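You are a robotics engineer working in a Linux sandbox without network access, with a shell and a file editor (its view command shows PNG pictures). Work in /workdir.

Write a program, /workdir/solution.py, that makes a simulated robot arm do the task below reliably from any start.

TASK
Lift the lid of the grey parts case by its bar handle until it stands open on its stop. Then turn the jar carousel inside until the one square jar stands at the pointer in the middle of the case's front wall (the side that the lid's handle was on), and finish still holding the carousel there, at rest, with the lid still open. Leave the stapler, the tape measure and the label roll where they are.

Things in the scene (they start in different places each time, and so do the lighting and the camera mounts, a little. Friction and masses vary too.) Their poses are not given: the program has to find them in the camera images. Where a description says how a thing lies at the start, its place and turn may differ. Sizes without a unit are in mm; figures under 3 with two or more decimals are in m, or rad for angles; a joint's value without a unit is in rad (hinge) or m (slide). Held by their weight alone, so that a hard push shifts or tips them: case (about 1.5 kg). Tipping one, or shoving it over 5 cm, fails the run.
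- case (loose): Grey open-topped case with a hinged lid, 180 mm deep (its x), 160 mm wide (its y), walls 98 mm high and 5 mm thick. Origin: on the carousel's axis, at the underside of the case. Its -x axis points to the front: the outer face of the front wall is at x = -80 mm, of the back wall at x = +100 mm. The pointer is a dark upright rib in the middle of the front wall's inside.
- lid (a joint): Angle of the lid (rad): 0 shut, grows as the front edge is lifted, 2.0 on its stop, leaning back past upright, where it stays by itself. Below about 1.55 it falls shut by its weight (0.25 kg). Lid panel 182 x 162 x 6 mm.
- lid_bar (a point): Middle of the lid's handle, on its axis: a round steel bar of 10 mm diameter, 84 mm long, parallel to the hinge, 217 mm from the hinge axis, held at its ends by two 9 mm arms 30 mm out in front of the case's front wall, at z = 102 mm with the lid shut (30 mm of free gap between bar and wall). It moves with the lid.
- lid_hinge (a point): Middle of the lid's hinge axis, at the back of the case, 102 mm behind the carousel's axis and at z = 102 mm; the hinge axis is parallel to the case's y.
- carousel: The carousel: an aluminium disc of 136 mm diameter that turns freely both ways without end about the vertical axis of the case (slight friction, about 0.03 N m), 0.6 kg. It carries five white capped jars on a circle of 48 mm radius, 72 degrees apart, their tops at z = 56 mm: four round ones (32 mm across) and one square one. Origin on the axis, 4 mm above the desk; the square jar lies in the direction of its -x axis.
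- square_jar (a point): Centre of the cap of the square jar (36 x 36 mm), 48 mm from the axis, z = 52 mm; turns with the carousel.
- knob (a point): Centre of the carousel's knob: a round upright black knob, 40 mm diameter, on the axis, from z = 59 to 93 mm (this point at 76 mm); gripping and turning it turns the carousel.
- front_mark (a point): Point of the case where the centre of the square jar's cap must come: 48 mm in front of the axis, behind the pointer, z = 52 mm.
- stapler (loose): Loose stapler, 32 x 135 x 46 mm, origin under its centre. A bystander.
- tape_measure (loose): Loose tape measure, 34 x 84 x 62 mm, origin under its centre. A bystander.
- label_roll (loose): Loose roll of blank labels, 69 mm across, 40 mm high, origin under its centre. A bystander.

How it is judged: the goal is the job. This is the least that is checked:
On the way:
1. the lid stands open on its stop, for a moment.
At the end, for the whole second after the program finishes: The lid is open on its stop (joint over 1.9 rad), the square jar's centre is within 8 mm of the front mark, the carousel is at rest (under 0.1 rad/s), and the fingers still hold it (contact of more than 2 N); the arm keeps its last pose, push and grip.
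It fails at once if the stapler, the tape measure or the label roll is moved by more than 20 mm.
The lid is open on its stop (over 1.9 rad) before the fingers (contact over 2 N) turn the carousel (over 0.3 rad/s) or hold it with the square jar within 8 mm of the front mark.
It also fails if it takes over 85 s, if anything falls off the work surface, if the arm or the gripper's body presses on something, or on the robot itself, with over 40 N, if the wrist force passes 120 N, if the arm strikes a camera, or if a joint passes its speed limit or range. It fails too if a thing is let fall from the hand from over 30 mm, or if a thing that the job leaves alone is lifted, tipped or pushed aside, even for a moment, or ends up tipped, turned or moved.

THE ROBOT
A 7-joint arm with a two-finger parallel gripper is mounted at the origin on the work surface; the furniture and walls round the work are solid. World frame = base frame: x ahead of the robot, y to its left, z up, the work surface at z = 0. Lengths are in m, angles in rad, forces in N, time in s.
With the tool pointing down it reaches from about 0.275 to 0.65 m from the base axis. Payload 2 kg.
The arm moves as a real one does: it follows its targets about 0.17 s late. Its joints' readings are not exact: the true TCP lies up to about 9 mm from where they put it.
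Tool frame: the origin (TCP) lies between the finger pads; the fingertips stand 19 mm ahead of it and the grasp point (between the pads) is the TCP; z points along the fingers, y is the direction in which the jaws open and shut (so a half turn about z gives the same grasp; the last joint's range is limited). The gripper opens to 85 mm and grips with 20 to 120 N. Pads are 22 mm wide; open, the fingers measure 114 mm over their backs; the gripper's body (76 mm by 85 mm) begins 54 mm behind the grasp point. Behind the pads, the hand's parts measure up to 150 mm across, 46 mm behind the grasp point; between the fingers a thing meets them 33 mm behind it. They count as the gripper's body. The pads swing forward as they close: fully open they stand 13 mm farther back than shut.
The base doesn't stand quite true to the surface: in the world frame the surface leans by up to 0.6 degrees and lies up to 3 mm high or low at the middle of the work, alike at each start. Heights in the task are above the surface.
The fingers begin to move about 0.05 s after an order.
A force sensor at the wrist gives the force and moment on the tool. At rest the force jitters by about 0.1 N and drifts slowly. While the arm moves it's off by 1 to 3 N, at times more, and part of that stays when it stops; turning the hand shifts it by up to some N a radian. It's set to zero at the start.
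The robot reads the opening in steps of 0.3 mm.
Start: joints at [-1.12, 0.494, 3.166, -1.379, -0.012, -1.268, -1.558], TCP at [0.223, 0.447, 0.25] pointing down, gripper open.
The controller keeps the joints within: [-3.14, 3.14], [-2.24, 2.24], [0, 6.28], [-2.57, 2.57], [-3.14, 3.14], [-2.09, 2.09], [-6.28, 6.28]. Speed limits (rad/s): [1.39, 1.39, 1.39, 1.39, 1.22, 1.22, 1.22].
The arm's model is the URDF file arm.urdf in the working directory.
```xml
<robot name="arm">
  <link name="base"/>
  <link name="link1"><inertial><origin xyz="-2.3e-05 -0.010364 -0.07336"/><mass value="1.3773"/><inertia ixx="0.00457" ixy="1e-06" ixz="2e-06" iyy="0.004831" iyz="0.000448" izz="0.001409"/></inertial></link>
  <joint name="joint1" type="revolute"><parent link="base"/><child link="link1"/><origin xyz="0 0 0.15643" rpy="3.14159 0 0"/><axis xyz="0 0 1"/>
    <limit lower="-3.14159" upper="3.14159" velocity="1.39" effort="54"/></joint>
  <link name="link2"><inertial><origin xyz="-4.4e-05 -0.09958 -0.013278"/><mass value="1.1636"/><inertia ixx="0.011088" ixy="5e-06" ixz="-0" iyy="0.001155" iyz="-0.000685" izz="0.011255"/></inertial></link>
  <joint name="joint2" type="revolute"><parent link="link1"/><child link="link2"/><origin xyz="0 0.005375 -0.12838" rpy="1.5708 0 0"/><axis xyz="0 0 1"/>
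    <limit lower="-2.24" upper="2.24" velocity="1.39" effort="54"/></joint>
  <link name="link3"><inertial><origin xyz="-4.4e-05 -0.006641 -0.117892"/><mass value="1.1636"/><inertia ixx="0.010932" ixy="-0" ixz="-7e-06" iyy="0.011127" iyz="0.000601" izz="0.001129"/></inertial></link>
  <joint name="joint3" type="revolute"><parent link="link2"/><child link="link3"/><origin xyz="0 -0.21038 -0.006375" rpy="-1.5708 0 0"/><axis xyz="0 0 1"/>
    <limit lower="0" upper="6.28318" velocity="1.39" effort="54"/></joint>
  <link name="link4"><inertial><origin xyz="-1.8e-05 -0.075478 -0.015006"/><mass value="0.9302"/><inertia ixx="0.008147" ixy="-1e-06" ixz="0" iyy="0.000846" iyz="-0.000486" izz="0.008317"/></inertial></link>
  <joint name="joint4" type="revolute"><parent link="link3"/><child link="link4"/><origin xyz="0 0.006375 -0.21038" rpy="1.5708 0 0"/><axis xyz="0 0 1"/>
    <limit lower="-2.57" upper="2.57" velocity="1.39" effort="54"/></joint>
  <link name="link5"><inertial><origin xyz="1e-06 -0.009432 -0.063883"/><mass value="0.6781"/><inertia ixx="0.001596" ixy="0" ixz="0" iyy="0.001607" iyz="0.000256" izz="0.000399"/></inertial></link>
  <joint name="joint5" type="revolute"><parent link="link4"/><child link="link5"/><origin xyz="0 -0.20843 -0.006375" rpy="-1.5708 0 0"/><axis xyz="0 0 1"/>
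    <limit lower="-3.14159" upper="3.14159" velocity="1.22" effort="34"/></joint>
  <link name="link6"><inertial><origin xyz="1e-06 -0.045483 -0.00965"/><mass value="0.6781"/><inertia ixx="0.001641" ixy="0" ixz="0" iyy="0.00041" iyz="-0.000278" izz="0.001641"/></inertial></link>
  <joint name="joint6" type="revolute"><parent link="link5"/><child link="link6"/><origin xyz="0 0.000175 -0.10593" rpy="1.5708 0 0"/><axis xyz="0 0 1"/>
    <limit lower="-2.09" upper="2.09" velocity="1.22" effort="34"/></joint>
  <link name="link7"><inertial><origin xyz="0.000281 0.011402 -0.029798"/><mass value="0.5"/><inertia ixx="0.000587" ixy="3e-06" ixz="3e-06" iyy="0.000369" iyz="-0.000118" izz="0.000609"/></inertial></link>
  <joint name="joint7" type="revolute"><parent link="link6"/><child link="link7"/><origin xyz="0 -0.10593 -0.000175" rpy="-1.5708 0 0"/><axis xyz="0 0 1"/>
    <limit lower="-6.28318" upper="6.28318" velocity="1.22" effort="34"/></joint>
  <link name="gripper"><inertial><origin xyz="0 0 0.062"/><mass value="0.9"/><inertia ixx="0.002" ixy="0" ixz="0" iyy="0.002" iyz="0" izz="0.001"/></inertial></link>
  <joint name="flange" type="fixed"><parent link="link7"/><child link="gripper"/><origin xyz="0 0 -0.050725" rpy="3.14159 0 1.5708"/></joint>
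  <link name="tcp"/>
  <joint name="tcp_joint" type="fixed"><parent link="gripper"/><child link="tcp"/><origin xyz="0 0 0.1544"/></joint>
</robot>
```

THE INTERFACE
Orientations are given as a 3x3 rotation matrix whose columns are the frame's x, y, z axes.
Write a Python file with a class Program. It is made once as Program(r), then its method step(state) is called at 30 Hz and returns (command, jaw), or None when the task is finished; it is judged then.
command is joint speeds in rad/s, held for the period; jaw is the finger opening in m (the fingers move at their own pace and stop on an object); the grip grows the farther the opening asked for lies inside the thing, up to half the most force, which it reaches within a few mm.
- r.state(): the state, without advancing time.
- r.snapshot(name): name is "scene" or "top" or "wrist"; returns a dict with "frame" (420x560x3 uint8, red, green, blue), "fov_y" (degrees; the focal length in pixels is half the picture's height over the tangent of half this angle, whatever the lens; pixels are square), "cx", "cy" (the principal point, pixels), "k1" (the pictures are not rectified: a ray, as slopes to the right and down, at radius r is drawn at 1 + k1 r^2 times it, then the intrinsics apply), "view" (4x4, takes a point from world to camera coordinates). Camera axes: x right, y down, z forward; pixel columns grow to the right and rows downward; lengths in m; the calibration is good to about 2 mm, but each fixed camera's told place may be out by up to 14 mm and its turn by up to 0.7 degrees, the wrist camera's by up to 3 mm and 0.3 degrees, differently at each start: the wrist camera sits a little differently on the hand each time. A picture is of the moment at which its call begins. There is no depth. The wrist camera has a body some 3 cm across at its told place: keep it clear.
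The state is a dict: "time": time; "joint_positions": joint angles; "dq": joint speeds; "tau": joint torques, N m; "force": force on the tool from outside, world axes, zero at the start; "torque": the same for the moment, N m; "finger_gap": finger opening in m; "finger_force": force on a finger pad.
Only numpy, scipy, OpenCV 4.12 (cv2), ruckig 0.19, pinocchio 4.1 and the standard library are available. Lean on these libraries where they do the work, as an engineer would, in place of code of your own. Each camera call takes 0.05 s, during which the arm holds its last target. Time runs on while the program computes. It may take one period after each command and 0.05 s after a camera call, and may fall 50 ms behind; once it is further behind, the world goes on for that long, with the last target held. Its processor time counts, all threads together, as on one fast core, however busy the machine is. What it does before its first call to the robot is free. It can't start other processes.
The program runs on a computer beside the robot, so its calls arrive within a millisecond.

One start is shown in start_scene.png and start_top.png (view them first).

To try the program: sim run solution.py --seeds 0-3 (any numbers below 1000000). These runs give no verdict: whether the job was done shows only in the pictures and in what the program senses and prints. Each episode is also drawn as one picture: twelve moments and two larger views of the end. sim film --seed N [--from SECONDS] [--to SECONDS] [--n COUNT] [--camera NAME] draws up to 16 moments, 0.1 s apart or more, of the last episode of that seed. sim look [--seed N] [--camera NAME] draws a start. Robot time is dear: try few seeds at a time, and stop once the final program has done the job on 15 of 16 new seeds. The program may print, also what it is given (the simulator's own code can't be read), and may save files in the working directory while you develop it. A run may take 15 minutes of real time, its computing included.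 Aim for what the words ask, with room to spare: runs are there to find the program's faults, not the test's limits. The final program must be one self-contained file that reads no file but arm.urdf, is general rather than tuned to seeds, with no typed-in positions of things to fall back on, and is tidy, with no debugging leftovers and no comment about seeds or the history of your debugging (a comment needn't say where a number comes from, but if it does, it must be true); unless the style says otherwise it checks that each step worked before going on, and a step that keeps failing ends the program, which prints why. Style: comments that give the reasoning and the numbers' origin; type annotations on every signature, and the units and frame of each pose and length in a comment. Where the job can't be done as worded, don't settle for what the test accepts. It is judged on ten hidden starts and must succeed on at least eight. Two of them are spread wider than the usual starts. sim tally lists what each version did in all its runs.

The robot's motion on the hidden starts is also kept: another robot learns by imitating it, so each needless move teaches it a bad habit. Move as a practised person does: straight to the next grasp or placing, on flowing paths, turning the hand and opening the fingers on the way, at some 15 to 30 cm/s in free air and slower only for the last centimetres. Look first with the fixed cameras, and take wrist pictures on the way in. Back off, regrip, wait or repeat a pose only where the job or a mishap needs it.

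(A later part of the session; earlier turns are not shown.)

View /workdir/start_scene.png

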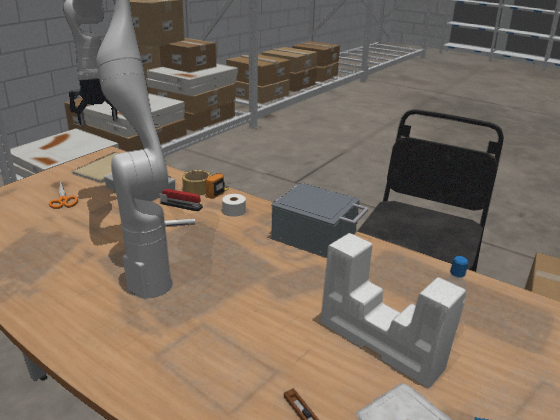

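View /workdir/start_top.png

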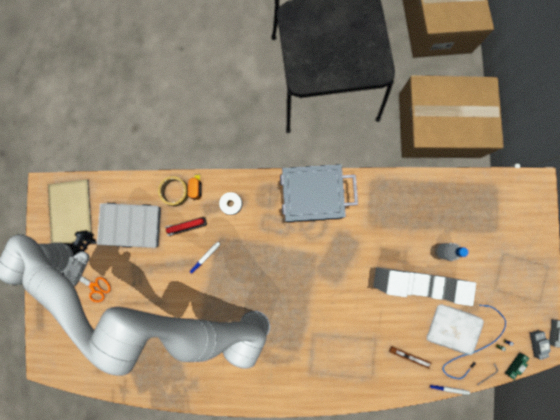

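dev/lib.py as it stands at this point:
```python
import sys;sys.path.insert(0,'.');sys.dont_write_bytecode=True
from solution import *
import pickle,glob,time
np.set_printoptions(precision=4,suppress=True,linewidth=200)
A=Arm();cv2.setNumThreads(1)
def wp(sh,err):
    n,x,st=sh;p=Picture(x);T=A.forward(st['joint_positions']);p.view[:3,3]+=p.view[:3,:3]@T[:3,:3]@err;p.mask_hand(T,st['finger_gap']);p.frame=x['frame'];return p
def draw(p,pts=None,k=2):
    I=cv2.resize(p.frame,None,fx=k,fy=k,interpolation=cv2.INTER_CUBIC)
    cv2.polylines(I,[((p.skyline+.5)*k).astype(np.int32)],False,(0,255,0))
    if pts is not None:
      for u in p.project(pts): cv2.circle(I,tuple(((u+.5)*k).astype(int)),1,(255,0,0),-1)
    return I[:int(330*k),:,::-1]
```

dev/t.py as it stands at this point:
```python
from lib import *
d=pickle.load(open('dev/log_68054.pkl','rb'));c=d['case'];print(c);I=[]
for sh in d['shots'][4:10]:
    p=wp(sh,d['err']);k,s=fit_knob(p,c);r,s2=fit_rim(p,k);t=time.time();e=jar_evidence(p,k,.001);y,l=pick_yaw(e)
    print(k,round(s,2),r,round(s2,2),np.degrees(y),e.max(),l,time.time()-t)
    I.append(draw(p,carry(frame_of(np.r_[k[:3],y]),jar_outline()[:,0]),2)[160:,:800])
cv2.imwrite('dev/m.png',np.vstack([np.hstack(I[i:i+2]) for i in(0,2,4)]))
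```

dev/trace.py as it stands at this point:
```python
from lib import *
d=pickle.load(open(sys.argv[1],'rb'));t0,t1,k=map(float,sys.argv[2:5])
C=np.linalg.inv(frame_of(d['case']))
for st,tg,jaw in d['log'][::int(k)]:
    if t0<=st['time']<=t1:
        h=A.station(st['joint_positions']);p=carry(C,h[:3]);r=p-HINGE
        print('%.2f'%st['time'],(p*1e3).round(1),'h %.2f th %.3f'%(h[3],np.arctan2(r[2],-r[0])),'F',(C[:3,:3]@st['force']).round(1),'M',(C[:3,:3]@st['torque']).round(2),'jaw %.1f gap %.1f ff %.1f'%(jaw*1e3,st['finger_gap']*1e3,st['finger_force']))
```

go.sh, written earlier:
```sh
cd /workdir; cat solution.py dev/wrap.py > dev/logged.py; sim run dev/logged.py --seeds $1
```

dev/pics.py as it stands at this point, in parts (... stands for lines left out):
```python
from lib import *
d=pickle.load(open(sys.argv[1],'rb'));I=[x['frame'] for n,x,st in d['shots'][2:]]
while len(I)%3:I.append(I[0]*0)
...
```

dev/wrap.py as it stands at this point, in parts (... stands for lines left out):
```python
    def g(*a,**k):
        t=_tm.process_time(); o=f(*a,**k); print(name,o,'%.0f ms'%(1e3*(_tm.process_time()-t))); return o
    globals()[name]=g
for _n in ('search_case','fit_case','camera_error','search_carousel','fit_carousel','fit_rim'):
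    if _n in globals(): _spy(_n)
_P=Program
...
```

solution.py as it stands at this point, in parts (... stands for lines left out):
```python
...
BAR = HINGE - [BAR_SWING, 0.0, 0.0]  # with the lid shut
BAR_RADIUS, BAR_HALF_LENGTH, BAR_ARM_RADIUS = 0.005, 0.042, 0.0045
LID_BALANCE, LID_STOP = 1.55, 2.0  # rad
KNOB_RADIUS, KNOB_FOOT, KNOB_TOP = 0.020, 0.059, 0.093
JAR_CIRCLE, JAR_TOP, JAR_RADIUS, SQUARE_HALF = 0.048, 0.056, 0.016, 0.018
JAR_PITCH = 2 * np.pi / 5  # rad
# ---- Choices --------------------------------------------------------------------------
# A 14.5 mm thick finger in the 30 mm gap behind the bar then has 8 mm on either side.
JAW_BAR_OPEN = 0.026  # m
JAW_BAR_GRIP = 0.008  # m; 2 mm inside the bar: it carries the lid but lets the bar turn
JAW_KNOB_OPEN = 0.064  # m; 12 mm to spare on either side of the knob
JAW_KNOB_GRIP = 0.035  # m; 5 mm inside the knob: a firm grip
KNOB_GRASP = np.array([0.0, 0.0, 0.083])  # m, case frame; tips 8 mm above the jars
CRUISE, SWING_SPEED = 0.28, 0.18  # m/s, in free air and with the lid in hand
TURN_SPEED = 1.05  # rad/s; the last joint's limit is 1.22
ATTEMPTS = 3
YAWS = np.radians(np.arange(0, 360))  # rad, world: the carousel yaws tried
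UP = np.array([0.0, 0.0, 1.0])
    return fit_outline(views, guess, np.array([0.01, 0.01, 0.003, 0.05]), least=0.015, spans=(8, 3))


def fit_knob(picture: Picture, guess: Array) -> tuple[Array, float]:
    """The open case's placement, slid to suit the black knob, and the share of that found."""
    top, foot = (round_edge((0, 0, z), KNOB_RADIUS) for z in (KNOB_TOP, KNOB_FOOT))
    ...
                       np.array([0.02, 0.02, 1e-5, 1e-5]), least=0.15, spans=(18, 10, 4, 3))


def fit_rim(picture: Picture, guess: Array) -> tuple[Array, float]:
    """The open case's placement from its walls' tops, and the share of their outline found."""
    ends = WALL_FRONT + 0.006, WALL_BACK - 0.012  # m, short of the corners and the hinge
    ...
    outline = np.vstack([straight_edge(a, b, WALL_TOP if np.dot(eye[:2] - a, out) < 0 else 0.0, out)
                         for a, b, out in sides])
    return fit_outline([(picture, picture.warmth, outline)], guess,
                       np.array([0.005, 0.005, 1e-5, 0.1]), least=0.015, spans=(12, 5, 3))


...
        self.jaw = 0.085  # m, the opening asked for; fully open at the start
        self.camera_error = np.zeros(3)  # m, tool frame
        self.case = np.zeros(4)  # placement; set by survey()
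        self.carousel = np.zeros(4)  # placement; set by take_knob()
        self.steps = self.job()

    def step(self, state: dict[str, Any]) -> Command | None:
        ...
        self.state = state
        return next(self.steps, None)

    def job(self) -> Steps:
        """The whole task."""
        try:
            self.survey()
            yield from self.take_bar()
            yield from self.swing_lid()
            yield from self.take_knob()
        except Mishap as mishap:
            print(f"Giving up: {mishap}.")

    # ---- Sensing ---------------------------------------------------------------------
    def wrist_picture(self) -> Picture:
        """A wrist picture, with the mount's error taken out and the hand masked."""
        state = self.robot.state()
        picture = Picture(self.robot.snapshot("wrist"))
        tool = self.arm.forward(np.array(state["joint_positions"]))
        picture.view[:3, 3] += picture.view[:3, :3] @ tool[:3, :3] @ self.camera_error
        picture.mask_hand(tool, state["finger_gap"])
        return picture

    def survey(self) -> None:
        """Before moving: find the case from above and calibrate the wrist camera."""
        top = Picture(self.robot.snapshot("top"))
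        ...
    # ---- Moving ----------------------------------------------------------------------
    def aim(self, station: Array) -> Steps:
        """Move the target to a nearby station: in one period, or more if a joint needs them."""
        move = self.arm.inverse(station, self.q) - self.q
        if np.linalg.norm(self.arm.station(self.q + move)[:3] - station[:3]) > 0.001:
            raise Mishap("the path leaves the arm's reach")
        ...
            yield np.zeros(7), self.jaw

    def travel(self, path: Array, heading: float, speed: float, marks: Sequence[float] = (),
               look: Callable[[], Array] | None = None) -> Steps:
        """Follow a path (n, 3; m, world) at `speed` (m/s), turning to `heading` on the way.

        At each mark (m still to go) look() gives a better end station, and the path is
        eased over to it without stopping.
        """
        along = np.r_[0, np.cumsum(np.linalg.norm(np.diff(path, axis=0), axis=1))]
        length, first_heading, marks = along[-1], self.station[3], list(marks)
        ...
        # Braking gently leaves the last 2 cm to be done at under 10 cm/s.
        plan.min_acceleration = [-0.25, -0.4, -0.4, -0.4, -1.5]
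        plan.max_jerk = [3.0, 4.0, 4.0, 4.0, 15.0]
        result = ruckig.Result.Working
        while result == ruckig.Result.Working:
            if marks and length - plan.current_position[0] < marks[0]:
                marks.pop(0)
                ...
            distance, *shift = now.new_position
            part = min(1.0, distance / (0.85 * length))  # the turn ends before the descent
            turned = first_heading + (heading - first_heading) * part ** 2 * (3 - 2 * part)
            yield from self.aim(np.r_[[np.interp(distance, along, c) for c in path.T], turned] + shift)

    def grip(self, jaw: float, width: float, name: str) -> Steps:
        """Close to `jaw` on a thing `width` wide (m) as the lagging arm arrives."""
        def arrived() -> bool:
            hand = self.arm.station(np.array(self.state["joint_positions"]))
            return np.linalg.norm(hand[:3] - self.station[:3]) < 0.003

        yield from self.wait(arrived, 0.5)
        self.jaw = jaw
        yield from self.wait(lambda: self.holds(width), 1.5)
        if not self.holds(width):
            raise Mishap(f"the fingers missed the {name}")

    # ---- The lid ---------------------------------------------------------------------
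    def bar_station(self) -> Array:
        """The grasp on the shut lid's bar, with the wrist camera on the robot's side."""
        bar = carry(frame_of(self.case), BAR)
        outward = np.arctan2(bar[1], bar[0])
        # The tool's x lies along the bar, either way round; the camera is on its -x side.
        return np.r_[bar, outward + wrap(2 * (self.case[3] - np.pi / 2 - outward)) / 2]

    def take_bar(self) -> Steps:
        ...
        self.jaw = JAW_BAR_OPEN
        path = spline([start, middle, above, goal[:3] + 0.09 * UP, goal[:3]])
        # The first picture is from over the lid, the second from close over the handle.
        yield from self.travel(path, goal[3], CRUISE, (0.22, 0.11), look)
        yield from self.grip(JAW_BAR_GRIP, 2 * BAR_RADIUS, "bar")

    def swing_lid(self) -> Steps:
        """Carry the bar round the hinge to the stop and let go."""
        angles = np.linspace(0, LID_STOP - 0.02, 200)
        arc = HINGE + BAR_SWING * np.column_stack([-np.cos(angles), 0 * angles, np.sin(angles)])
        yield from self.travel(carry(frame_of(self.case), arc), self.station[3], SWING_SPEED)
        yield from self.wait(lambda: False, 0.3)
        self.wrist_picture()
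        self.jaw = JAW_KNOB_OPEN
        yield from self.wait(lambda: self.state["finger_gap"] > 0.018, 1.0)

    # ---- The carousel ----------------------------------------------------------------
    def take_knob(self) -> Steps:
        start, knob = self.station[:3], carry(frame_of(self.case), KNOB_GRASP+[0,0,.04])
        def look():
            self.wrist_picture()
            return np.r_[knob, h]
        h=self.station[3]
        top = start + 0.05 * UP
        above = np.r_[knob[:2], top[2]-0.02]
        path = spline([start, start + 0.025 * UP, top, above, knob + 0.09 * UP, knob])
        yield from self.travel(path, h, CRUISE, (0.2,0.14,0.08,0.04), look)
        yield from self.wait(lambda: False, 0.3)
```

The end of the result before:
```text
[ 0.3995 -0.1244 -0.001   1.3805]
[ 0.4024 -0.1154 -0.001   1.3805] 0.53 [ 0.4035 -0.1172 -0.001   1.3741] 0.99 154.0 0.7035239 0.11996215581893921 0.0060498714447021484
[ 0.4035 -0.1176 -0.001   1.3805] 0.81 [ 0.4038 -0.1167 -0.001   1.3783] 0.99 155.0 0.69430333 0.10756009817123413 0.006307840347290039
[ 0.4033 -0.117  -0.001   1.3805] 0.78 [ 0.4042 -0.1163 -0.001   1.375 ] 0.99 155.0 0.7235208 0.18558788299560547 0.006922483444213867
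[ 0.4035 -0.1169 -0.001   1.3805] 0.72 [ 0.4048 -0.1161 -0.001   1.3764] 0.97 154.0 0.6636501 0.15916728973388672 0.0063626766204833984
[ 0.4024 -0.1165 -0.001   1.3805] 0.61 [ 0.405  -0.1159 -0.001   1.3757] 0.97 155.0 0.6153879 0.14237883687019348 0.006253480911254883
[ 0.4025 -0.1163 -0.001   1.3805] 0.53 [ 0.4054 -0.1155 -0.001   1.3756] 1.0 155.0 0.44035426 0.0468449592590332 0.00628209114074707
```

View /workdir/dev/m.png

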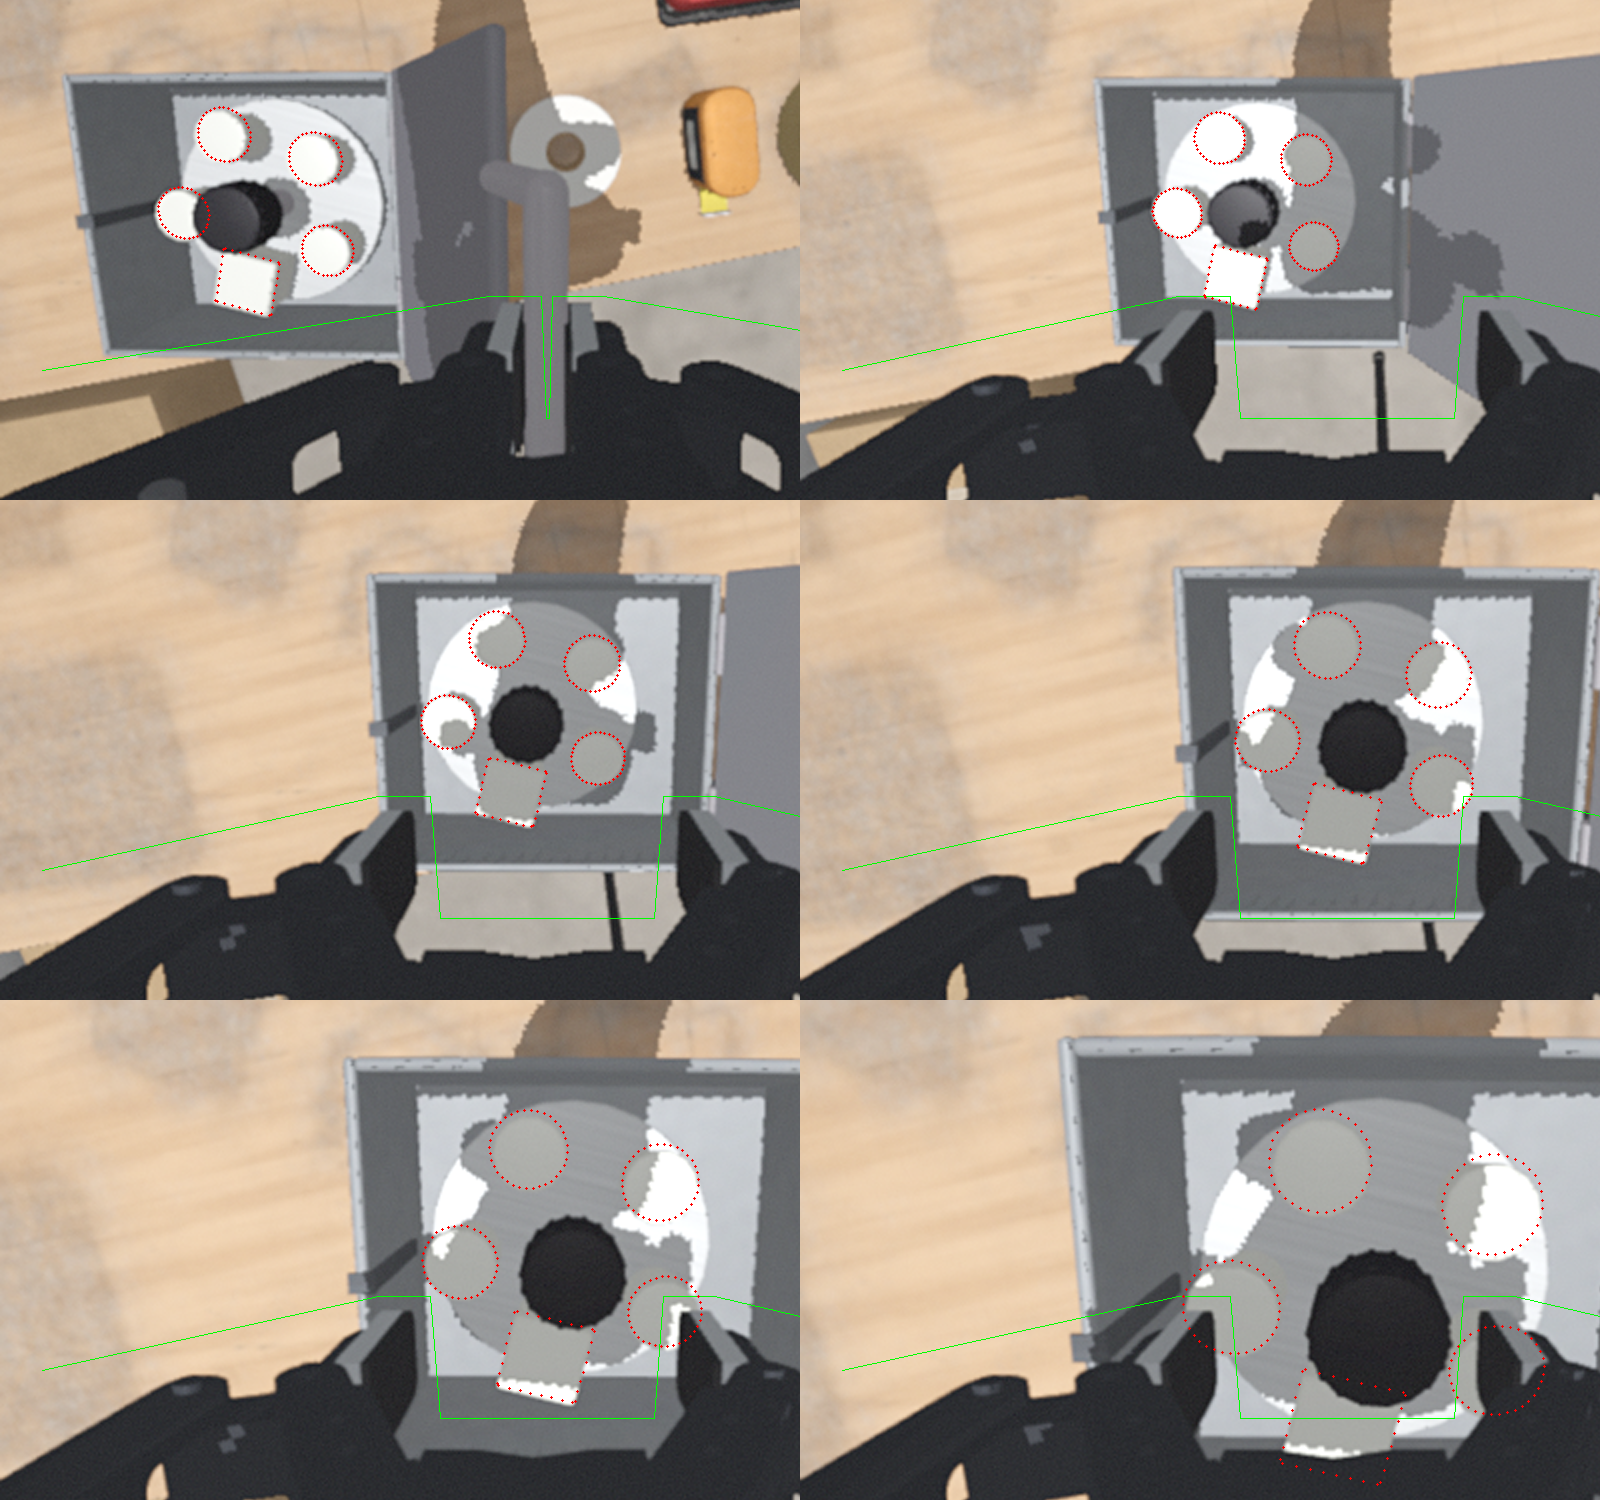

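```bash
cd /workdir; sed -i 's/^from lib import \*/from lib import *\nimport solution;solution.KNOB_RADIUS=.0212/' dev/t.py; python dev/t.py; cp solution.py dev/with_knob.py; python - <<'E'
s=open('solution.py').read()
def R(a,b):
    global s
    assert s.count(a)==1,a
    s=s.replace(a,b)
def B(a,b,n):
    global s
    i=s.index(a);j=s.index(b,i) if b else len(s)
    s=s[:i]+n+s[j:]
B('def fit_knob','def fit_rim','')
R('np.array([0.005, 0.005, 1e-5, 0.1]), least=0.015, spans=(12, 5, 3))','np.array([0.02, 0.02, 1e-5, 0.1]), least=0.015, spans=(22, 8, 3))')
R('KNOB_RADIUS, KNOB_FOOT, KNOB_TOP = 0.020, 0.059, 0.093','KNOB_RADIUS = 0.020')
R("JAW_BAR_GRIP = 0.008  # m; 2 mm inside the bar: it carries the lid but lets the bar turn",
"""JAW_BAR_GRIP = 0.0087  # m; a light grip, which carries the lid but lets the bar turn
# The turning bar rolls toward the fingertips, by its radius per radian, until the lid is
# upright (8 mm in all). Taking it half that deep keeps it about the pads' middle.
BAR_DEPTH = BAR_RADIUS * LID_BALANCE / 2  # m
LID_RELEASE = LID_STOP - 0.015  # rad; 3 mm short, since pushing on the stop would tip the case""")
R('ATTEMPTS = 3','''# The arm is about 3 N/mm stiff (measured), so this yields at 4.5 /s: as fast as its 0.17 s
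# lag allows without ringing. Forces within the sensor's error in motion are ignored.
GIVE_RATE, GIVE_ABOVE, GIVE_LIMIT = 0.0015, 1.5, 0.012  # m/s per N, N, m
JAM_FORCE = 25.0  # N; well over anything the job needs, well under the 40 N allowed
JAR_TOLERANCE = 0.003  # m; the job allows 8 mm
ATTEMPTS = 3''')
R('''        self.carousel = np.zeros(4)  # placement; set by take_knob()
''','''        self.evidence: list[Array] = []  # jar_evidence() of each look since the carousel last moved
        self.carousel = 0.0  # rad, its yaw in the world; set by look_inside()
''')
B('    def job(','    # ---- Sensing','''    def job(self) -> Steps:
        """The whole task."""
        try:
            self.survey()
            yield from self.persist(self.open_lid, BAR)
            yield from self.persist(self.set_carousel, KNOB_GRASP)
            print("The lid is open and the square jar is held at the pointer.")
        except Mishap as mishap:
            print(f"Giving up: {mishap}.")

    def persist(self, stage: Callable[[], Steps], grasp: Array) -> Steps:
        """Run a stage; after a mishap, try anew from above its grasp point (m, case frame)."""
        for _ in range(ATTEMPTS - 1):
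            try:
                return (yield from stage())
            except Mishap as mishap:
                print(f"Trying again: {mishap}.")
                yield from self.back_off(carry(frame_of(self.case), grasp))
        yield from stage()

''')
R('''        move = self.arm.inverse''','''        move = self.arm.inverse''')
R('''               look: Callable[[], Array] | None = None) -> Steps:''','''               look: Callable[[], Array] | None = None, yielding: bool = False) -> Steps:''')
R('''        eased over to it without stopping.
''','''        eased over to it without stopping. A yielding hand gives way across the path.
''')
R('''        result = ruckig.Result.Working
''','''        tangents = np.gradient(path, along, axis=0)
        result, given = ruckig.Result.Working, np.zeros(3)
''')
R('''            yield from self.aim(np.r_[[np.interp(distance, along, c) for c in path.T], turned] + shift)
''','''            if yielding:
                given = self.give_way(given, tangents[np.searchsorted(along[:-1], distance)])
            point = given + [np.interp(distance, along, c) for c in path.T]
            yield from self.aim(np.r_[point, turned] + shift)

    def give_way(self, given: Array, firm: Array) -> Array:
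        """Advance the offset `given` (m, world) with the force felt across the unit vector `firm`.

        The case stands by its weight alone, and a stiff hand a few mm off would drag it.
        """
        force = self.state["force"] - firm * np.dot(self.state["force"], firm)
        excess = force * (1 - GIVE_ABOVE / max(np.linalg.norm(force), GIVE_ABOVE))
        return np.clip(given + GIVE_RATE * PERIOD * excess, -GIVE_LIMIT, GIVE_LIMIT)

    def guarded(self, steps: Steps, width: float | None = None) -> Steps:
        """Pass a motion on until it jams or, given a width (m), the thing held is lost."""
        for command in steps:
            yield command
            if np.linalg.norm(self.state["force"]) > JAM_FORCE:
                raise Mishap("the hand met too much force")
            if width is not None and not self.holds(width):
                raise Mishap("the fingers lost their hold")

    def arrive(self, within: float) -> Steps:
        """Wait for the lagging hand to come `within` (m) of its target."""
        def there() -> bool:
            hand = self.arm.station(np.array(self.state["joint_positions"]))
            return np.linalg.norm(hand[:3] - self.station[:3]) < within

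        yield from self.wait(there, 0.3)

    def back_off(self, grasp: Array) -> Steps:
        """Let go, and rise to where the wrist camera has a full view of `grasp` (m, world)."""
        self.jaw = max(self.jaw, self.state["finger_gap"] + 0.016)
        yield from self.wait(lambda: False, 0.3)  # the arm comes to rest and the fingers part
        start, view = self.station[:3], grasp + 0.18 * UP
        clear = np.r_[start[:2], max(start[2] + 0.05, view[2])]
        path = spline([start, (start + clear) / 2, clear, np.r_[view[:2], clear[2] + 0.005], view])
        yield from self.travel(path, self.station[3], CRUISE)
''')
B('        def arrived()','        self.jaw = jaw','        yield from self.arrive(0.003)\n')
R("return np.r_[bar, outward","return np.r_[bar - BAR_DEPTH * UP, outward")
R("yield from self.travel(path, goal[3], CRUISE, (0.22, 0.11), look)","yield from self.guarded(self.travel(path, goal[3], CRUISE, (0.21, 0.09), look))")
R('''    def bar_station(''','''    def open_lid(self) -> Steps:
        """Stage one: from anywhere above the desk to the lid on its stop, let go."""
        yield from self.take_bar()
        yield from self.swing_lid()

    def bar_station(''')
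B('    def swing_lid',None,'''    def swing_lid(self) -> Steps:
        """Carry the bar round the hinge to the stop and let go.

        Still holding the bar at the arc's end shows that the lid got there.
        """
        angles = np.linspace(0, LID_RELEASE, 200)
        arc = HINGE + BAR_SWING * np.column_stack([-np.cos(angles), 0 * angles, np.sin(angles)])
        arc[:, 2] += BAR_RADIUS * np.minimum(angles, LID_BALANCE) - BAR_DEPTH
        swing = self.travel(carry(frame_of(self.case), arc), self.station[3], SWING_SPEED, yielding=True)
        try:
            yield from self.guarded(swing, 2 * BAR_RADIUS)
        except Mishap:
            # Past its balance the lid goes on to the stop by itself; the next look checks that.
            hand = self.arm.station(np.array(self.state["joint_positions"]))
            if carry(np.linalg.inv(frame_of(self.case)), hand[:3])[0] < HINGE[0]:
                raise
            print("The lid was let go early, past upright.")
        yield from self.arrive(0.004)
        self.jaw = JAW_KNOB_OPEN
        yield from self.wait(lambda: self.state["finger_gap"] > 0.013, 1.0)

    # ---- The carousel ----------------------------------------------------------------
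    def set_carousel(self) -> Steps:
        """Stage two: from above the open case to holding the square jar at the pointer."""
        self.evidence = []
        yield from self.take_knob()
        # The jar and the pointer both lie on their frames' -x axes, so the yaws must agree.
        angle = wrap(self.case[3] - self.carousel)
        for _ in range(ATTEMPTS):
            yield from self.guarded(self.turn_knob(angle), 2 * KNOB_RADIUS)
            angle = self.turn_left_over()
            if abs(angle) * JAR_CIRCLE < JAR_TOLERANCE:
                return
        raise Mishap("the square jar won't come to the pointer")

    def look_inside(self) -> bool:
        """Update the open case and the carousel from a wrist picture; False if it is unclear."""
        picture = self.wrist_picture()
        case, share = fit_rim(picture, self.case)
        evidence = jar_evidence(picture, case, 0.001)
        if share < 0.6 or evidence.max() < 0.25:  # about half of what clear pictures give
            return False
        self.case = case
        self.evidence.append(evidence)
        return True

    def take_knob(self) -> Steps:
        """Rise off the bar, cross over while reading the jars, and come down on the knob."""
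        heading = self.station[3]  # the knob is round, so the hand need not turn for it
        marks, looks = (0.15, 0.08), []

        def look() -> Array:
            looks.append(self.look_inside())
            if len(looks) == len(marks):
                # Jars seen with the hand off the bar also show that the lid stays open.
                if not any(looks):
                    raise Mishap("the wrist camera can't make out the open case")
                self.carousel, lead = pick_yaw(np.mean(self.evidence, axis=0))
                if lead < 0.03:  # clear pictures give over 0.1
                    raise Mishap("the square jar can't be told from the round ones")
            return np.r_[carry(frame_of(self.case), KNOB_GRASP), heading]

        self.look_inside()  # from the lid's side, where the hand's shadow lies elsewhere
        self.jaw = JAW_KNOB_OPEN
        start, knob = self.station[:3], carry(frame_of(self.case), KNOB_GRASP)
        if np.linalg.norm(start[:2] - knob[:2]) > 0.05:
            # The fingertips reach 25 mm below the bar's top and must clear it first.
            lead_in = [start + 0.025 * UP, start + 0.05 * UP, np.r_[knob[:2], start[2] + 0.03]]
        else:
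            lead_in = [knob + 0.14 * UP]  # a new attempt starts above the knob
        path = spline([start, *lead_in, knob + 0.11 * UP, knob])
        yield from self.guarded(self.travel(path, heading, CRUISE, marks, look))
        yield from self.grip(JAW_KNOB_GRIP, 2 * KNOB_RADIUS, "knob")

    def turn_knob(self, angle: float) -> Steps:
        """Turn the held knob by `angle` (rad, anticlockwise from above) and come to rest."""
        # Joint 7 turns against the heading; go the other way round if it would pass 6.28.
        if abs(self.q[6] - angle) > 6.0:
            angle -= np.copysign(2 * np.pi, angle)
        plan, turn = ruckig.InputParameter(1), ruckig.Trajectory(1)
        plan.current_position, plan.target_position = [0.0], [angle]
        plan.max_velocity, plan.max_acceleration, plan.max_jerk = [TURN_SPEED], [3.0], [20.0]
        ruckig.Ruckig(1).calculate(plan, turn)
        start, given = self.station, np.zeros(3)
        for time in np.arange(PERIOD, turn.duration + PERIOD, PERIOD):
            given = self.give_way(given, UP)
            yield from self.aim(start + np.r_[given, turn.at_time(min(time, turn.duration))[0]])
        yield from self.wait(lambda: np.abs(self.state["dq"]).max() < 0.02, 1.0)
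        self.carousel += angle

    def turn_left_over(self) -> float:
        """With the knob held, see how far (rad) the square jar still is from the pointer."""
        picture = self.wrist_picture()
        hand = self.arm.station(np.array(self.state["joint_positions"]))
        self.case[:2] = hand[:2]  # the knob, and so the axis, is between the pads
        case, share = fit_rim(picture, self.case)
        if share > 0.6:
            self.case[3] = case[3]
        # The hand may hide the square jar, but any jar in view shows a slip.
        nearby = np.abs(wrap(YAWS - self.carousel)) < JAR_PITCH / 2
        evidence = jar_evidence(picture, self.case, 0.001) * nearby
        if evidence.max() > 0.12:
            self.carousel = float(YAWS[evidence.argmax()])
        else:
            print("The jars are unclear under the hand: going by the hand's own turn.")
        return wrap(self.case[3] - self.carousel)
''')
R("set by look_inside()","set by take_knob()")
open('solution.py','w').write(s)
E
sed -i "s/'search_carousel','fit_carousel'/'pick_yaw'/" dev/wrap.py
cat >> dev/wrap.py <<'E'
    def turn_left_over(s):
        a=(np.degrees(s.carousel)%360,np.degrees(s.case[3]));o=super().turn_left_over();print('LEFT deg',np.degrees(o),'expected',a,'q',s.q);return o
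_je=jar_evidence
def jar_evidence(*a):
    e=_je(*a);print('  jar',e.argmax(),round(float(e.max()),3),'lead',round(pick_yaw(e)[1],3));return e
E
sh dev/go.sh 3; python dev/trace.py dev/log_68054.pkl 4 20 3; python dev/pics.py dev/log_68054.pkl
```

View /workdir/dev/m.png

```text
[ 0.3995 -0.1244 -0.001   1.3805]
[ 0.4019 -0.1137 -0.001   1.3805] 0.5 [ 0.4035 -0.1172 -0.001   1.3744] 0.99 229.0 0.49846467 0.001983135938644409 0.00557398796081543
[ 0.403  -0.1147 -0.001   1.3805] 0.44 [ 0.4038 -0.1167 -0.001   1.3787] 0.99 154.0 0.6573401 0.1034969687461853 0.005294322967529297
[ 0.4013 -0.1149 -0.001   1.3805] 0.47 [ 0.4042 -0.1163 -0.001   1.3753] 0.99 154.0 0.629555 0.10244959592819214 0.005264997482299805
[ 0.401  -0.1158 -0.001   1.3805] 0.44 [ 0.4048 -0.1161 -0.001   1.3764] 0.97 155.0 0.53194076 0.07914203405380249 0.005458831787109375
[ 0.4009 -0.116  -0.001   1.3805] 0.44 [ 0.4051 -0.1159 -0.001   1.3757] 0.97 155.0 0.4922113 0.07540440559387207 0.006371974945068359
[ 0.4017 -0.1149 -0.001   1.3805] 0.42 [ 0.4054 -0.1155 -0.001   1.3757] 1.0 155.0 0.35522893 0.04021558165550232 0.007266998291015625
seed 3: ran (13.94 s, 0.06 s of it while the program computed)
  peaks (forces smoothed over 0.04 s; joint_speed as a share of its limit): {'wrist_N': 7.16, 'joint_speed': 0.86}
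  printed:
    search_case (array([ 0.399 , -0.141 ,  0.    ,  1.3963]), 0.7964471633073096) 95 ms
    camera_error [ 0.0008 -0.0003 -0.0022] 18 ms
    search_case (array([ 0.396 , -0.123 ,  0.    ,  1.3963]), 0.2333997624732831) 4 ms
    fit_case (array([ 0.4006, -0.1249, -0.0003,  1.3608]), 0.9642857142857143) 8 ms
    fit_case (array([ 0.3997, -0.1242, -0.0011,  1.3804]), 0.9738562091503268) 12 ms
    fit_rim (array([ 0.3995, -0.1243, -0.0011,  1.3794]), 0.987012987012987) 4 ms
    pick_yaw (2.722713633111154, 0.15023744106292725) 0 ms
      jar 156 0.746 lead 0.15
    fit_rim (array([ 0.4002, -0.1231, -0.0011,  1.3814]), 0.9574468085106383) 8 ms
    pick_yaw (2.705260340591211, 0.17322790622711182) 0 ms
      jar 155 0.738 lead 0.173
    fit_rim (array([ 0.4008, -0.1228, -0.0011,  1.3816]), 0.9672131147540983) 8 ms
    pick_yaw (2.705260340591211, 0.1641228199005127) 0 ms
      jar 155 0.671 lead 0.164
    pick_yaw (2.705260340591211, 0.17969393730163574) 0 ms
    fit_rim (array([ 0.4031, -0.1318, -0.0011,  1.3822]), 0.03418803418803419) 19 ms
    pick_yaw (2.6354471705114375, 0.0012311935424804688) 0 ms
      jar 151 0.388 lead 0.001
    LEFT deg 0.16059896274648597 expected (np.float64(79.16059896274648), np.float64(79.16059896274648)) q [ 0.2827  0.5642  3.1659 -1.9118 -0.0211 -0.6658 -2.7651]
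    The lid is open and the square jar is held at the pointer.
    dev/log_68054.pkl
seed 3 drawn, picture: /workdir/pics/film_5_3.png
1 run
4.06 [-117.5    2.2  104.6] h -0.19 th 0.012 F [-1.4 -0.6  0.2] M [ 0.03 -0.06 -0.  ] jaw 26.0 gap 26.0 ff 0.0
4.16 [-117.5    2.3  100.6] h -0.19 th -0.007 F [-0.4 -0.7 -0.6] M [ 0.03 -0.06  0.01] jaw 8.7 gap 26.0 ff 0.0
4.26 [-117.6    2.2   98.8] h -0.19 th -0.014 F [-0.5 -0.4 -0.3] M [ 0.03 -0.05  0.  ] jaw 8.7 gap 20.1 ff 0.0
4.36 [-117.3    2.2   98.3] h -0.19 th -0.017 F [-0.5  1.2  2.2] M [ 0.18 -0.2   0.02] jaw 8.7 gap 9.1 ff 20.0
4.46 [-117.4    2.2   98.4] h -0.19 th -0.017 F [-0.1  1.1  1.4] M [ 0.18 -0.16  0.02] jaw 8.7 gap 9.1 ff 21.0
4.56 [-117.4    2.2   98.5] h -0.19 th -0.016 F [-0.3 -0.1 -1.9] M [-0.02 -0.08  0.02] jaw 8.7 gap 9.1 ff 20.8
4.66 [-117.3    2.2  100.5] h -0.19 th -0.007 F [-0.3 -0.8 -2. ] M [-0.09 -0.    0.02] jaw 8.7 gap 9.1 ff 20.8
4.76 [-117.2    2.3  106.7] h -0.19 th 0.021 F [-0.3 -0.6 -3.6] M [-0.1   0.11  0.03] jaw 8.7 gap 9.1 ff 20.8
4.86 [-116.5    2.4  117.7] h -0.19 th 0.072 F [-0.  -0.4 -4.5] M [-0.03  0.26  0.02] jaw 8.7 gap 9.1 ff 20.8
4.96 [-114.7    2.6  132.7] h -0.19 th 0.141 F [-0.9  0.6 -3.3] M [0.13 0.3  0.04] jaw 8.7 gap 9.1 ff 20.7
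5.06 [-111.5    2.7  149.3] h -0.19 th 0.218 F [-1.4  0.2 -2.2] M [0.25 0.24 0.02] jaw 8.7 gap 9.1 ff 20.6
5.16 [-106.9    2.9  166.4] h -0.19 th 0.299 F [-2.1  0.4 -2.4] M [0.37 0.3  0.04] jaw 8.7 gap 9.1 ff 20.5
5.26 [-100.8    3.1  183.1] h -0.19 th 0.381 F [-2.8 -0.2 -2.1] M [0.42 0.3  0.04] jaw 8.7 gap 9.1 ff 20.5
5.36 [-93.4   3.1 199.5] h -0.19 th 0.463 F [-0.9  0.7 -1.3] M [0.45 0.29 0.05] jaw 8.7 gap 9.1 ff 20.4
5.46 [-84.7   3.1 215.2] h -0.19 th 0.545 F [-0.9  2.2 -2.2] M [0.48 0.29 0.06] jaw 8.7 gap 9.1 ff 20.3
5.56 [-74.8   3.2 230.1] h -0.19 th 0.627 F [-1.9  0.6 -3.2] M [0.53 0.3  0.06] jaw 8.7 gap 9.1 ff 20.3
5.66 [-63.8   3.3 244.2] h -0.19 th 0.709 F [-1.8  3.  -0.7] M [0.61 0.45 0.07] jaw 8.7 gap 9.1 ff 20.3
5.76 [-51.6   3.4 257.4] h -0.19 th 0.791 F [-2.   2.8 -0.2] M [0.7  0.45 0.07] jaw 8.7 gap 9.1 ff 20.2
5.86 [-38.5   3.6 269.6] h -0.19 th 0.873 F [-2.   3.3 -1.7] M [0.7  0.34 0.07] jaw 8.7 gap 9.1 ff 20.1
5.96 [-24.4   3.9 280.7] h -0.19 th 0.955 F [-2.1  3.2 -0.6] M [0.81 0.5  0.07] jaw 8.7 gap 9.1 ff 20.0
6.06 [ -9.3   4.1 290.6] h -0.19 th 1.037 F [-3.3  4.1  0.1] M [0.73 0.4  0.07] jaw 8.7 gap 9.1 ff 20.0
6.16 [  6.5   4.3 299.2] h -0.19 th 1.120 F [-3.4  2.9 -1.7] M [0.63 0.34 0.06] jaw 8.7 gap 9.1 ff 19.7
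6.26 [ 23.    4.4 306.6] h -0.19 th 1.202 F [ 0.6  3.4 -0.7] M [0.6  0.37 0.06] jaw 8.7 gap 9.1 ff 19.6
6.36 [ 40.    4.5 312.5] h -0.19 th 1.284 F [-0.2  2.4 -1. ] M [0.58 0.44 0.05] jaw 8.7 gap 9.1 ff 19.5
6.46 [ 57.4   4.6 317.1] h -0.19 th 1.366 F [-2.9  1.4  0.1] M [0.52 0.43 0.03] jaw 8.7 gap 9.1 ff 19.4
6.56 [ 75.1   4.6 320.2] h -0.19 th 1.448 F [-1.4  2.1  0.5] M [0.52 0.38 0.01] jaw 8.7 gap 9.1 ff 19.3
6.66 [ 93.1   4.6 321.8] h -0.19 th 1.530 F [0.7 2.1 0.2] M [0.49 0.36 0.01] jaw 8.7 gap 9.1 ff 19.2
6.76 [111.1   4.6 321.9] h -0.19 th 1.612 F [0.6 0.5 1.9] M [ 0.46  0.32 -0.  ] jaw 8.7 gap 9.1 ff 19.1
6.86 [128.5   4.6 320.6] h -0.19 th 1.691 F [0.5 1.5 1.2] M [0.41 0.23 0.01] jaw 8.7 gap 9.1 ff 19.1
6.96 [144.1   4.6 318.2] h -0.19 th 1.763 F [0.5 1.1 1.1] M [ 0.28  0.26 -0.  ] jaw 8.7 gap 9.1 ff 18.9
7.06 [157.4   4.6 315.3] h -0.19 th 1.825 F [-0.2 -0.1  2.3] M [ 0.24  0.16 -0.01] jaw 8.7 gap 9.1 ff 18.9
7.16 [167.9   4.6 312.1] h -0.19 th 1.875 F [-1.5  0.3 -1.1] M [0.05 0.28 0.01] jaw 8.7 gap 9.1 ff 18.8
7.26 [175.9   4.6 309.2] h -0.19 th 1.913 F [-0.6 -0.1  0. ] M [0.09 0.22 0.01] jaw 8.7 gap 9.1 ff 18.9
7.36 [181.4   4.6 306.9] h -0.19 th 1.940 F [-0.7  0.   0.2] M [0.04 0.22 0.  ] jaw 8.7 gap 9.1 ff 19.0
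7.46 [184.7   4.6 305.6] h -0.19 th 1.957 F [-0.6  0.2  0.4] M [ 0.04  0.21 -0.  ] jaw 64.0 gap 9.1 ff 19.0
7.56 [186.1   4.6 304.9] h -0.19 th 1.964 F [-0.5 -0.3 -0.3] M [ 0.06 -0.06  0.  ] jaw 64.0 gap 15.0 ff 0.0
7.71 [186.7   4.7 304.7] h -0.19 th 1.967 F [-0.5 -0.1  0. ] M [ 0.06 -0.05  0.  ] jaw 64.0 gap 37.4 ff 0.0
7.81 [186.7   4.7 305. ] h -0.19 th 1.966 F [-1.2  0.  -0.2] M [ 0.03 -0.06 -0.01] jaw 64.0 gap 52.4 ff 0.0
7.91 [186.7   4.7 307.3] h -0.19 th 1.962 F [-0.6  0.4 -0.4] M [ 0.05 -0.05 -0.01] jaw 64.0 gap 63.7 ff 0.0
8.01 [186.4   4.8 313.5] h -0.19 th 1.951 F [-0.5 -0.1 -0.8] M [ 0.04 -0.06 -0.  ] jaw 64.0 gap 64.0 ff 0.0
8.11 [184.3   4.7 324.6] h -0.19 th 1.925 F [ 0.5 -0.7  0.9] M [ 0.04 -0.15 -0.  ] jaw 64.0 gap 64.0 ff 0.0
8.21 [174.    4.3 336.2] h -0.19 th 1.869 F [ 0.1  1.6 -0.5] M [ 0.05 -0.16  0.  ] jaw 64.0 gap 64.0 ff 0.0
8.31 [154.1   3.7 342.6] h -0.19 th 1.784 F [0.7 0.5 1.5] M [ 0.04 -0.1   0.02] jaw 64.0 gap 64.0 ff 0.0
8.41 [128.7   3.  343.7] h -0.19 th 1.681 F [-1.7  0.   1. ] M [ 0.04 -0.08 -0.  ] jaw 64.0 gap 64.0 ff 0.0
8.51 [101.7   2.5 340.2] h -0.19 th 1.569 F [-0.3 -1.8  1.4] M [ 0.03 -0.04  0.  ] jaw 64.0 gap 64.0 ff 0.0
8.61 [ 75.2   2.1 332.3] h -0.19 th 1.455 F [-0.4 -0.6  0.7] M [ 0.03 -0.03 -0.  ] jaw 64.0 gap 64.0 ff 0.0
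8.71 [ 50.9   1.7 319.3] h -0.19 th 1.340 F [-0.5 -0.9 -0.3] M [ 0.04 -0.01  0.  ] jaw 64.0 gap 64.0 ff 0.0
8.81 [ 30.9   1.3 300.7] h -0.19 th 1.227 F [-2.   0.3  1.5] M [ 0.03  0.   -0.01] jaw 64.0 gap 64.0 ff 0.0
8.91 [ 16.6   1.2 277.5] h -0.19 th 1.118 F [-2.1 -1.2 -0.7] M [ 0.04 -0.   -0.  ] jaw 64.0 gap 64.0 ff 0.0
9.06 [  5.1   1.8 241.1] h -0.19 th 0.962 F [ 0.8 -0.7 -1.3] M [ 0.05 -0.02  0.  ] jaw 64.0 gap 64.0 ff 0.0
9.16 [  1.9   1.6 221.3] h -0.19 th 0.873 F [-0.4 -1.1  1.1] M [ 0.05 -0.04  0.  ] jaw 64.0 gap 64.0 ff 0.0
9.26 [  0.4   1.1 199.2] h -0.19 th 0.763 F [-0.1  0.7 -0.1] M [ 0.04 -0.04  0.  ] jaw 64.0 gap 64.0 ff 0.0
9.41 [ -0.6   1.6 168.9] h -0.19 th 0.578 F [-0.9  1.1  0.1] M [ 0.05 -0.05 -0.01] jaw 64.0 gap 64.0 ff 0.0
9.51 [ -0.9   1.4 154. ] h -0.19 th 0.468 F [-1.2 -1.5  0.8] M [ 0.03 -0.06  0.  ] jaw 64.0 gap 64.0 ff 0.0
9.61 [ -0.9   1.  138.4] h -0.19 th 0.340 F [-1.   0.2  0.5] M [ 0.05 -0.06 -0.  ] jaw 64.0 gap 64.0 ff 0.0
9.71 [ -1.    0.9 123.7] h -0.19 th 0.208 F [-0.8  0.5 -0.3] M [ 0.04 -0.06 -0.  ] jaw 64.0 gap 64.0 ff 0.0
9.81 [ -1.   1. 111.] h -0.19 th 0.087 F [-0.2 -0.2 -0.2] M [ 0.04 -0.06 -0.  ] jaw 64.0 gap 64.0 ff 0.0
9.91 [ -1.    1.1 100.6] h -0.19 th -0.014 F [-0.4 -0.6  0.6] M [ 0.05 -0.05 -0.01] jaw 64.0 gap 64.0 ff 0.0
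10.01 [-1.   1.2 92.7] h -0.19 th -0.090 F [-0.6 -0.  -1. ] M [ 0.04 -0.07 -0.01] jaw 64.0 gap 64.0 ff 0.0
10.11 [-1.   1.2 87.3] h -0.19 th -0.142 F [ 0.1  0.2 -0.8] M [ 0.05 -0.05  0.  ] jaw 64.0 gap 64.0 ff 0.0
10.21 [-1.   1.2 84.5] h -0.19 th -0.169 F [-0.4 -0.2 -0.2] M [ 0.03 -0.06  0.  ] jaw 35.0 gap 64.0 ff 0.0
10.31 [-1.   1.2 83.4] h -0.19 th -0.179 F [-1.   0.2 -0.2] M [ 0.04 -0.04 -0.01] jaw 35.0 gap 53.2 ff 0.0
10.41 [-1.5  1.  83.2] h -0.19 th -0.180 F [ 3.6  4.4 16.2] M [ 1.06 -1.23  0.  ] jaw 35.0 gap 38.8 ff 49.2
10.51 [-1.4  1.  83.5] h -0.19 th -0.177 F [-1.1  1.   2.6] M [0.24 0.18 0.01] jaw 35.0 gap 38.5 ff 60.5
10.61 [-1.4  1.  83.5] h -0.19 th -0.177 F [-1.2  0.7  2.1] M [0.2  0.17 0.03] jaw 35.0 gap 38.5 ff 60.5
10.71 [-1.3  1.  83.5] h -0.21 th -0.177 F [-0.8  0.   2. ] M [0.19 0.14 0.04] jaw 35.0 gap 38.5 ff 60.5
10.81 [-1.3  1.  83.5] h -0.25 th -0.177 F [-0.1  0.9  1.8] M [0.18 0.1  0.03] jaw 35.0 gap 38.5 ff 60.5
10.91 [-1.2  1.  83.5] h -0.31 th -0.177 F [-1.1  0.6  2.3] M [0.18 0.04 0.03] jaw 35.0 gap 38.5 ff 60.6
11.01 [-1.1  1.  83.5] h -0.40 th -0.177 F [-0.  -0.3  2. ] M [ 0.17 -0.04  0.05] jaw 35.0 gap 38.5 ff 60.6
11.11 [-1.   0.9 83.5] h -0.50 th -0.178 F [-0.3  0.6  2. ] M [ 0.15 -0.09  0.04] jaw 35.0 gap 38.5 ff 60.5
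11.21 [-0.8  0.9 83.5] h -0.60 th -0.178 F [ 0.7 -0.4  2.7] M [ 0.13 -0.17  0.04] jaw 35.0 gap 38.5 ff 60.5
11.31 [-0.7  0.8 83.5] h -0.71 th -0.178 F [ 0.7 -0.1  0.9] M [ 0.09 -0.22  0.03] jaw 35.0 gap 38.5 ff 60.5
11.41 [-0.6  0.8 83.5] h -0.81 th -0.178 F [ 1.1 -0.5  1.4] M [ 0.07 -0.25  0.04] jaw 35.0 gap 38.5 ff 60.5
11.51 [-0.4  0.7 83.5] h -0.92 th -0.179 F [ 1.2 -0.6  1.4] M [ 0.05 -0.27  0.04] jaw 35.0 gap 38.5 ff 60.5
11.61 [-0.3  0.6 83.5] h -1.02 th -0.179 F [ 0.9 -1.2  1. ] M [-0.01 -0.31  0.06] jaw 35.0 gap 38.5 ff 60.5
11.71 [-0.3  0.5 83.5] h -1.13 th -0.179 F [ 1.4 -0.9  1.7] M [-0.05 -0.34  0.05] jaw 35.0 gap 38.5 ff 60.5
11.81 [-0.2  0.3 83.5] h -1.23 th -0.179 F [ 0.9  0.1 -0.2] M [-0.07 -0.38  0.04] jaw 35.0 gap 38.5 ff 60.5
11.91 [-0.1  0.2 83.5] h -1.33 th -0.179 F [ 0.4 -2.8  1.3] M [-0.11 -0.41  0.04] jaw 35.0 gap 38.5 ff 60.5
12.01 [-0.   0.1 83.5] h -1.41 th -0.179 F [ 0.7 -2.1 -0. ] M [-0.08 -0.42  0.04] jaw 35.0 gap 38.5 ff 60.5
12.11 [-0.   0.1 83.5] h -1.47 th -0.179 F [ 0.6 -1.5  1.6] M [-0.05 -0.41  0.03] jaw 35.0 gap 38.5 ff 60.5
12.21 [-0.   0.  83.5] h -1.50 th -0.179 F [ 0.5 -1.   1.8] M [-0.05 -0.41  0.03] jaw 35.0 gap 38.5 ff 60.5
12.31 [ 0.   0.  83.5] h -1.51 th -0.179 F [ 0.6 -1.2  1.4] M [-0.06 -0.41  0.04] jaw 35.0 gap 38.5 ff 60.5
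12.41 [ 0.  -0.  83.5] h -1.51 th -0.179 F [ 0.3 -1.5  1.3] M [-0.06 -0.41  0.04] jaw 35.0 gap 38.5 ff 60.5
```

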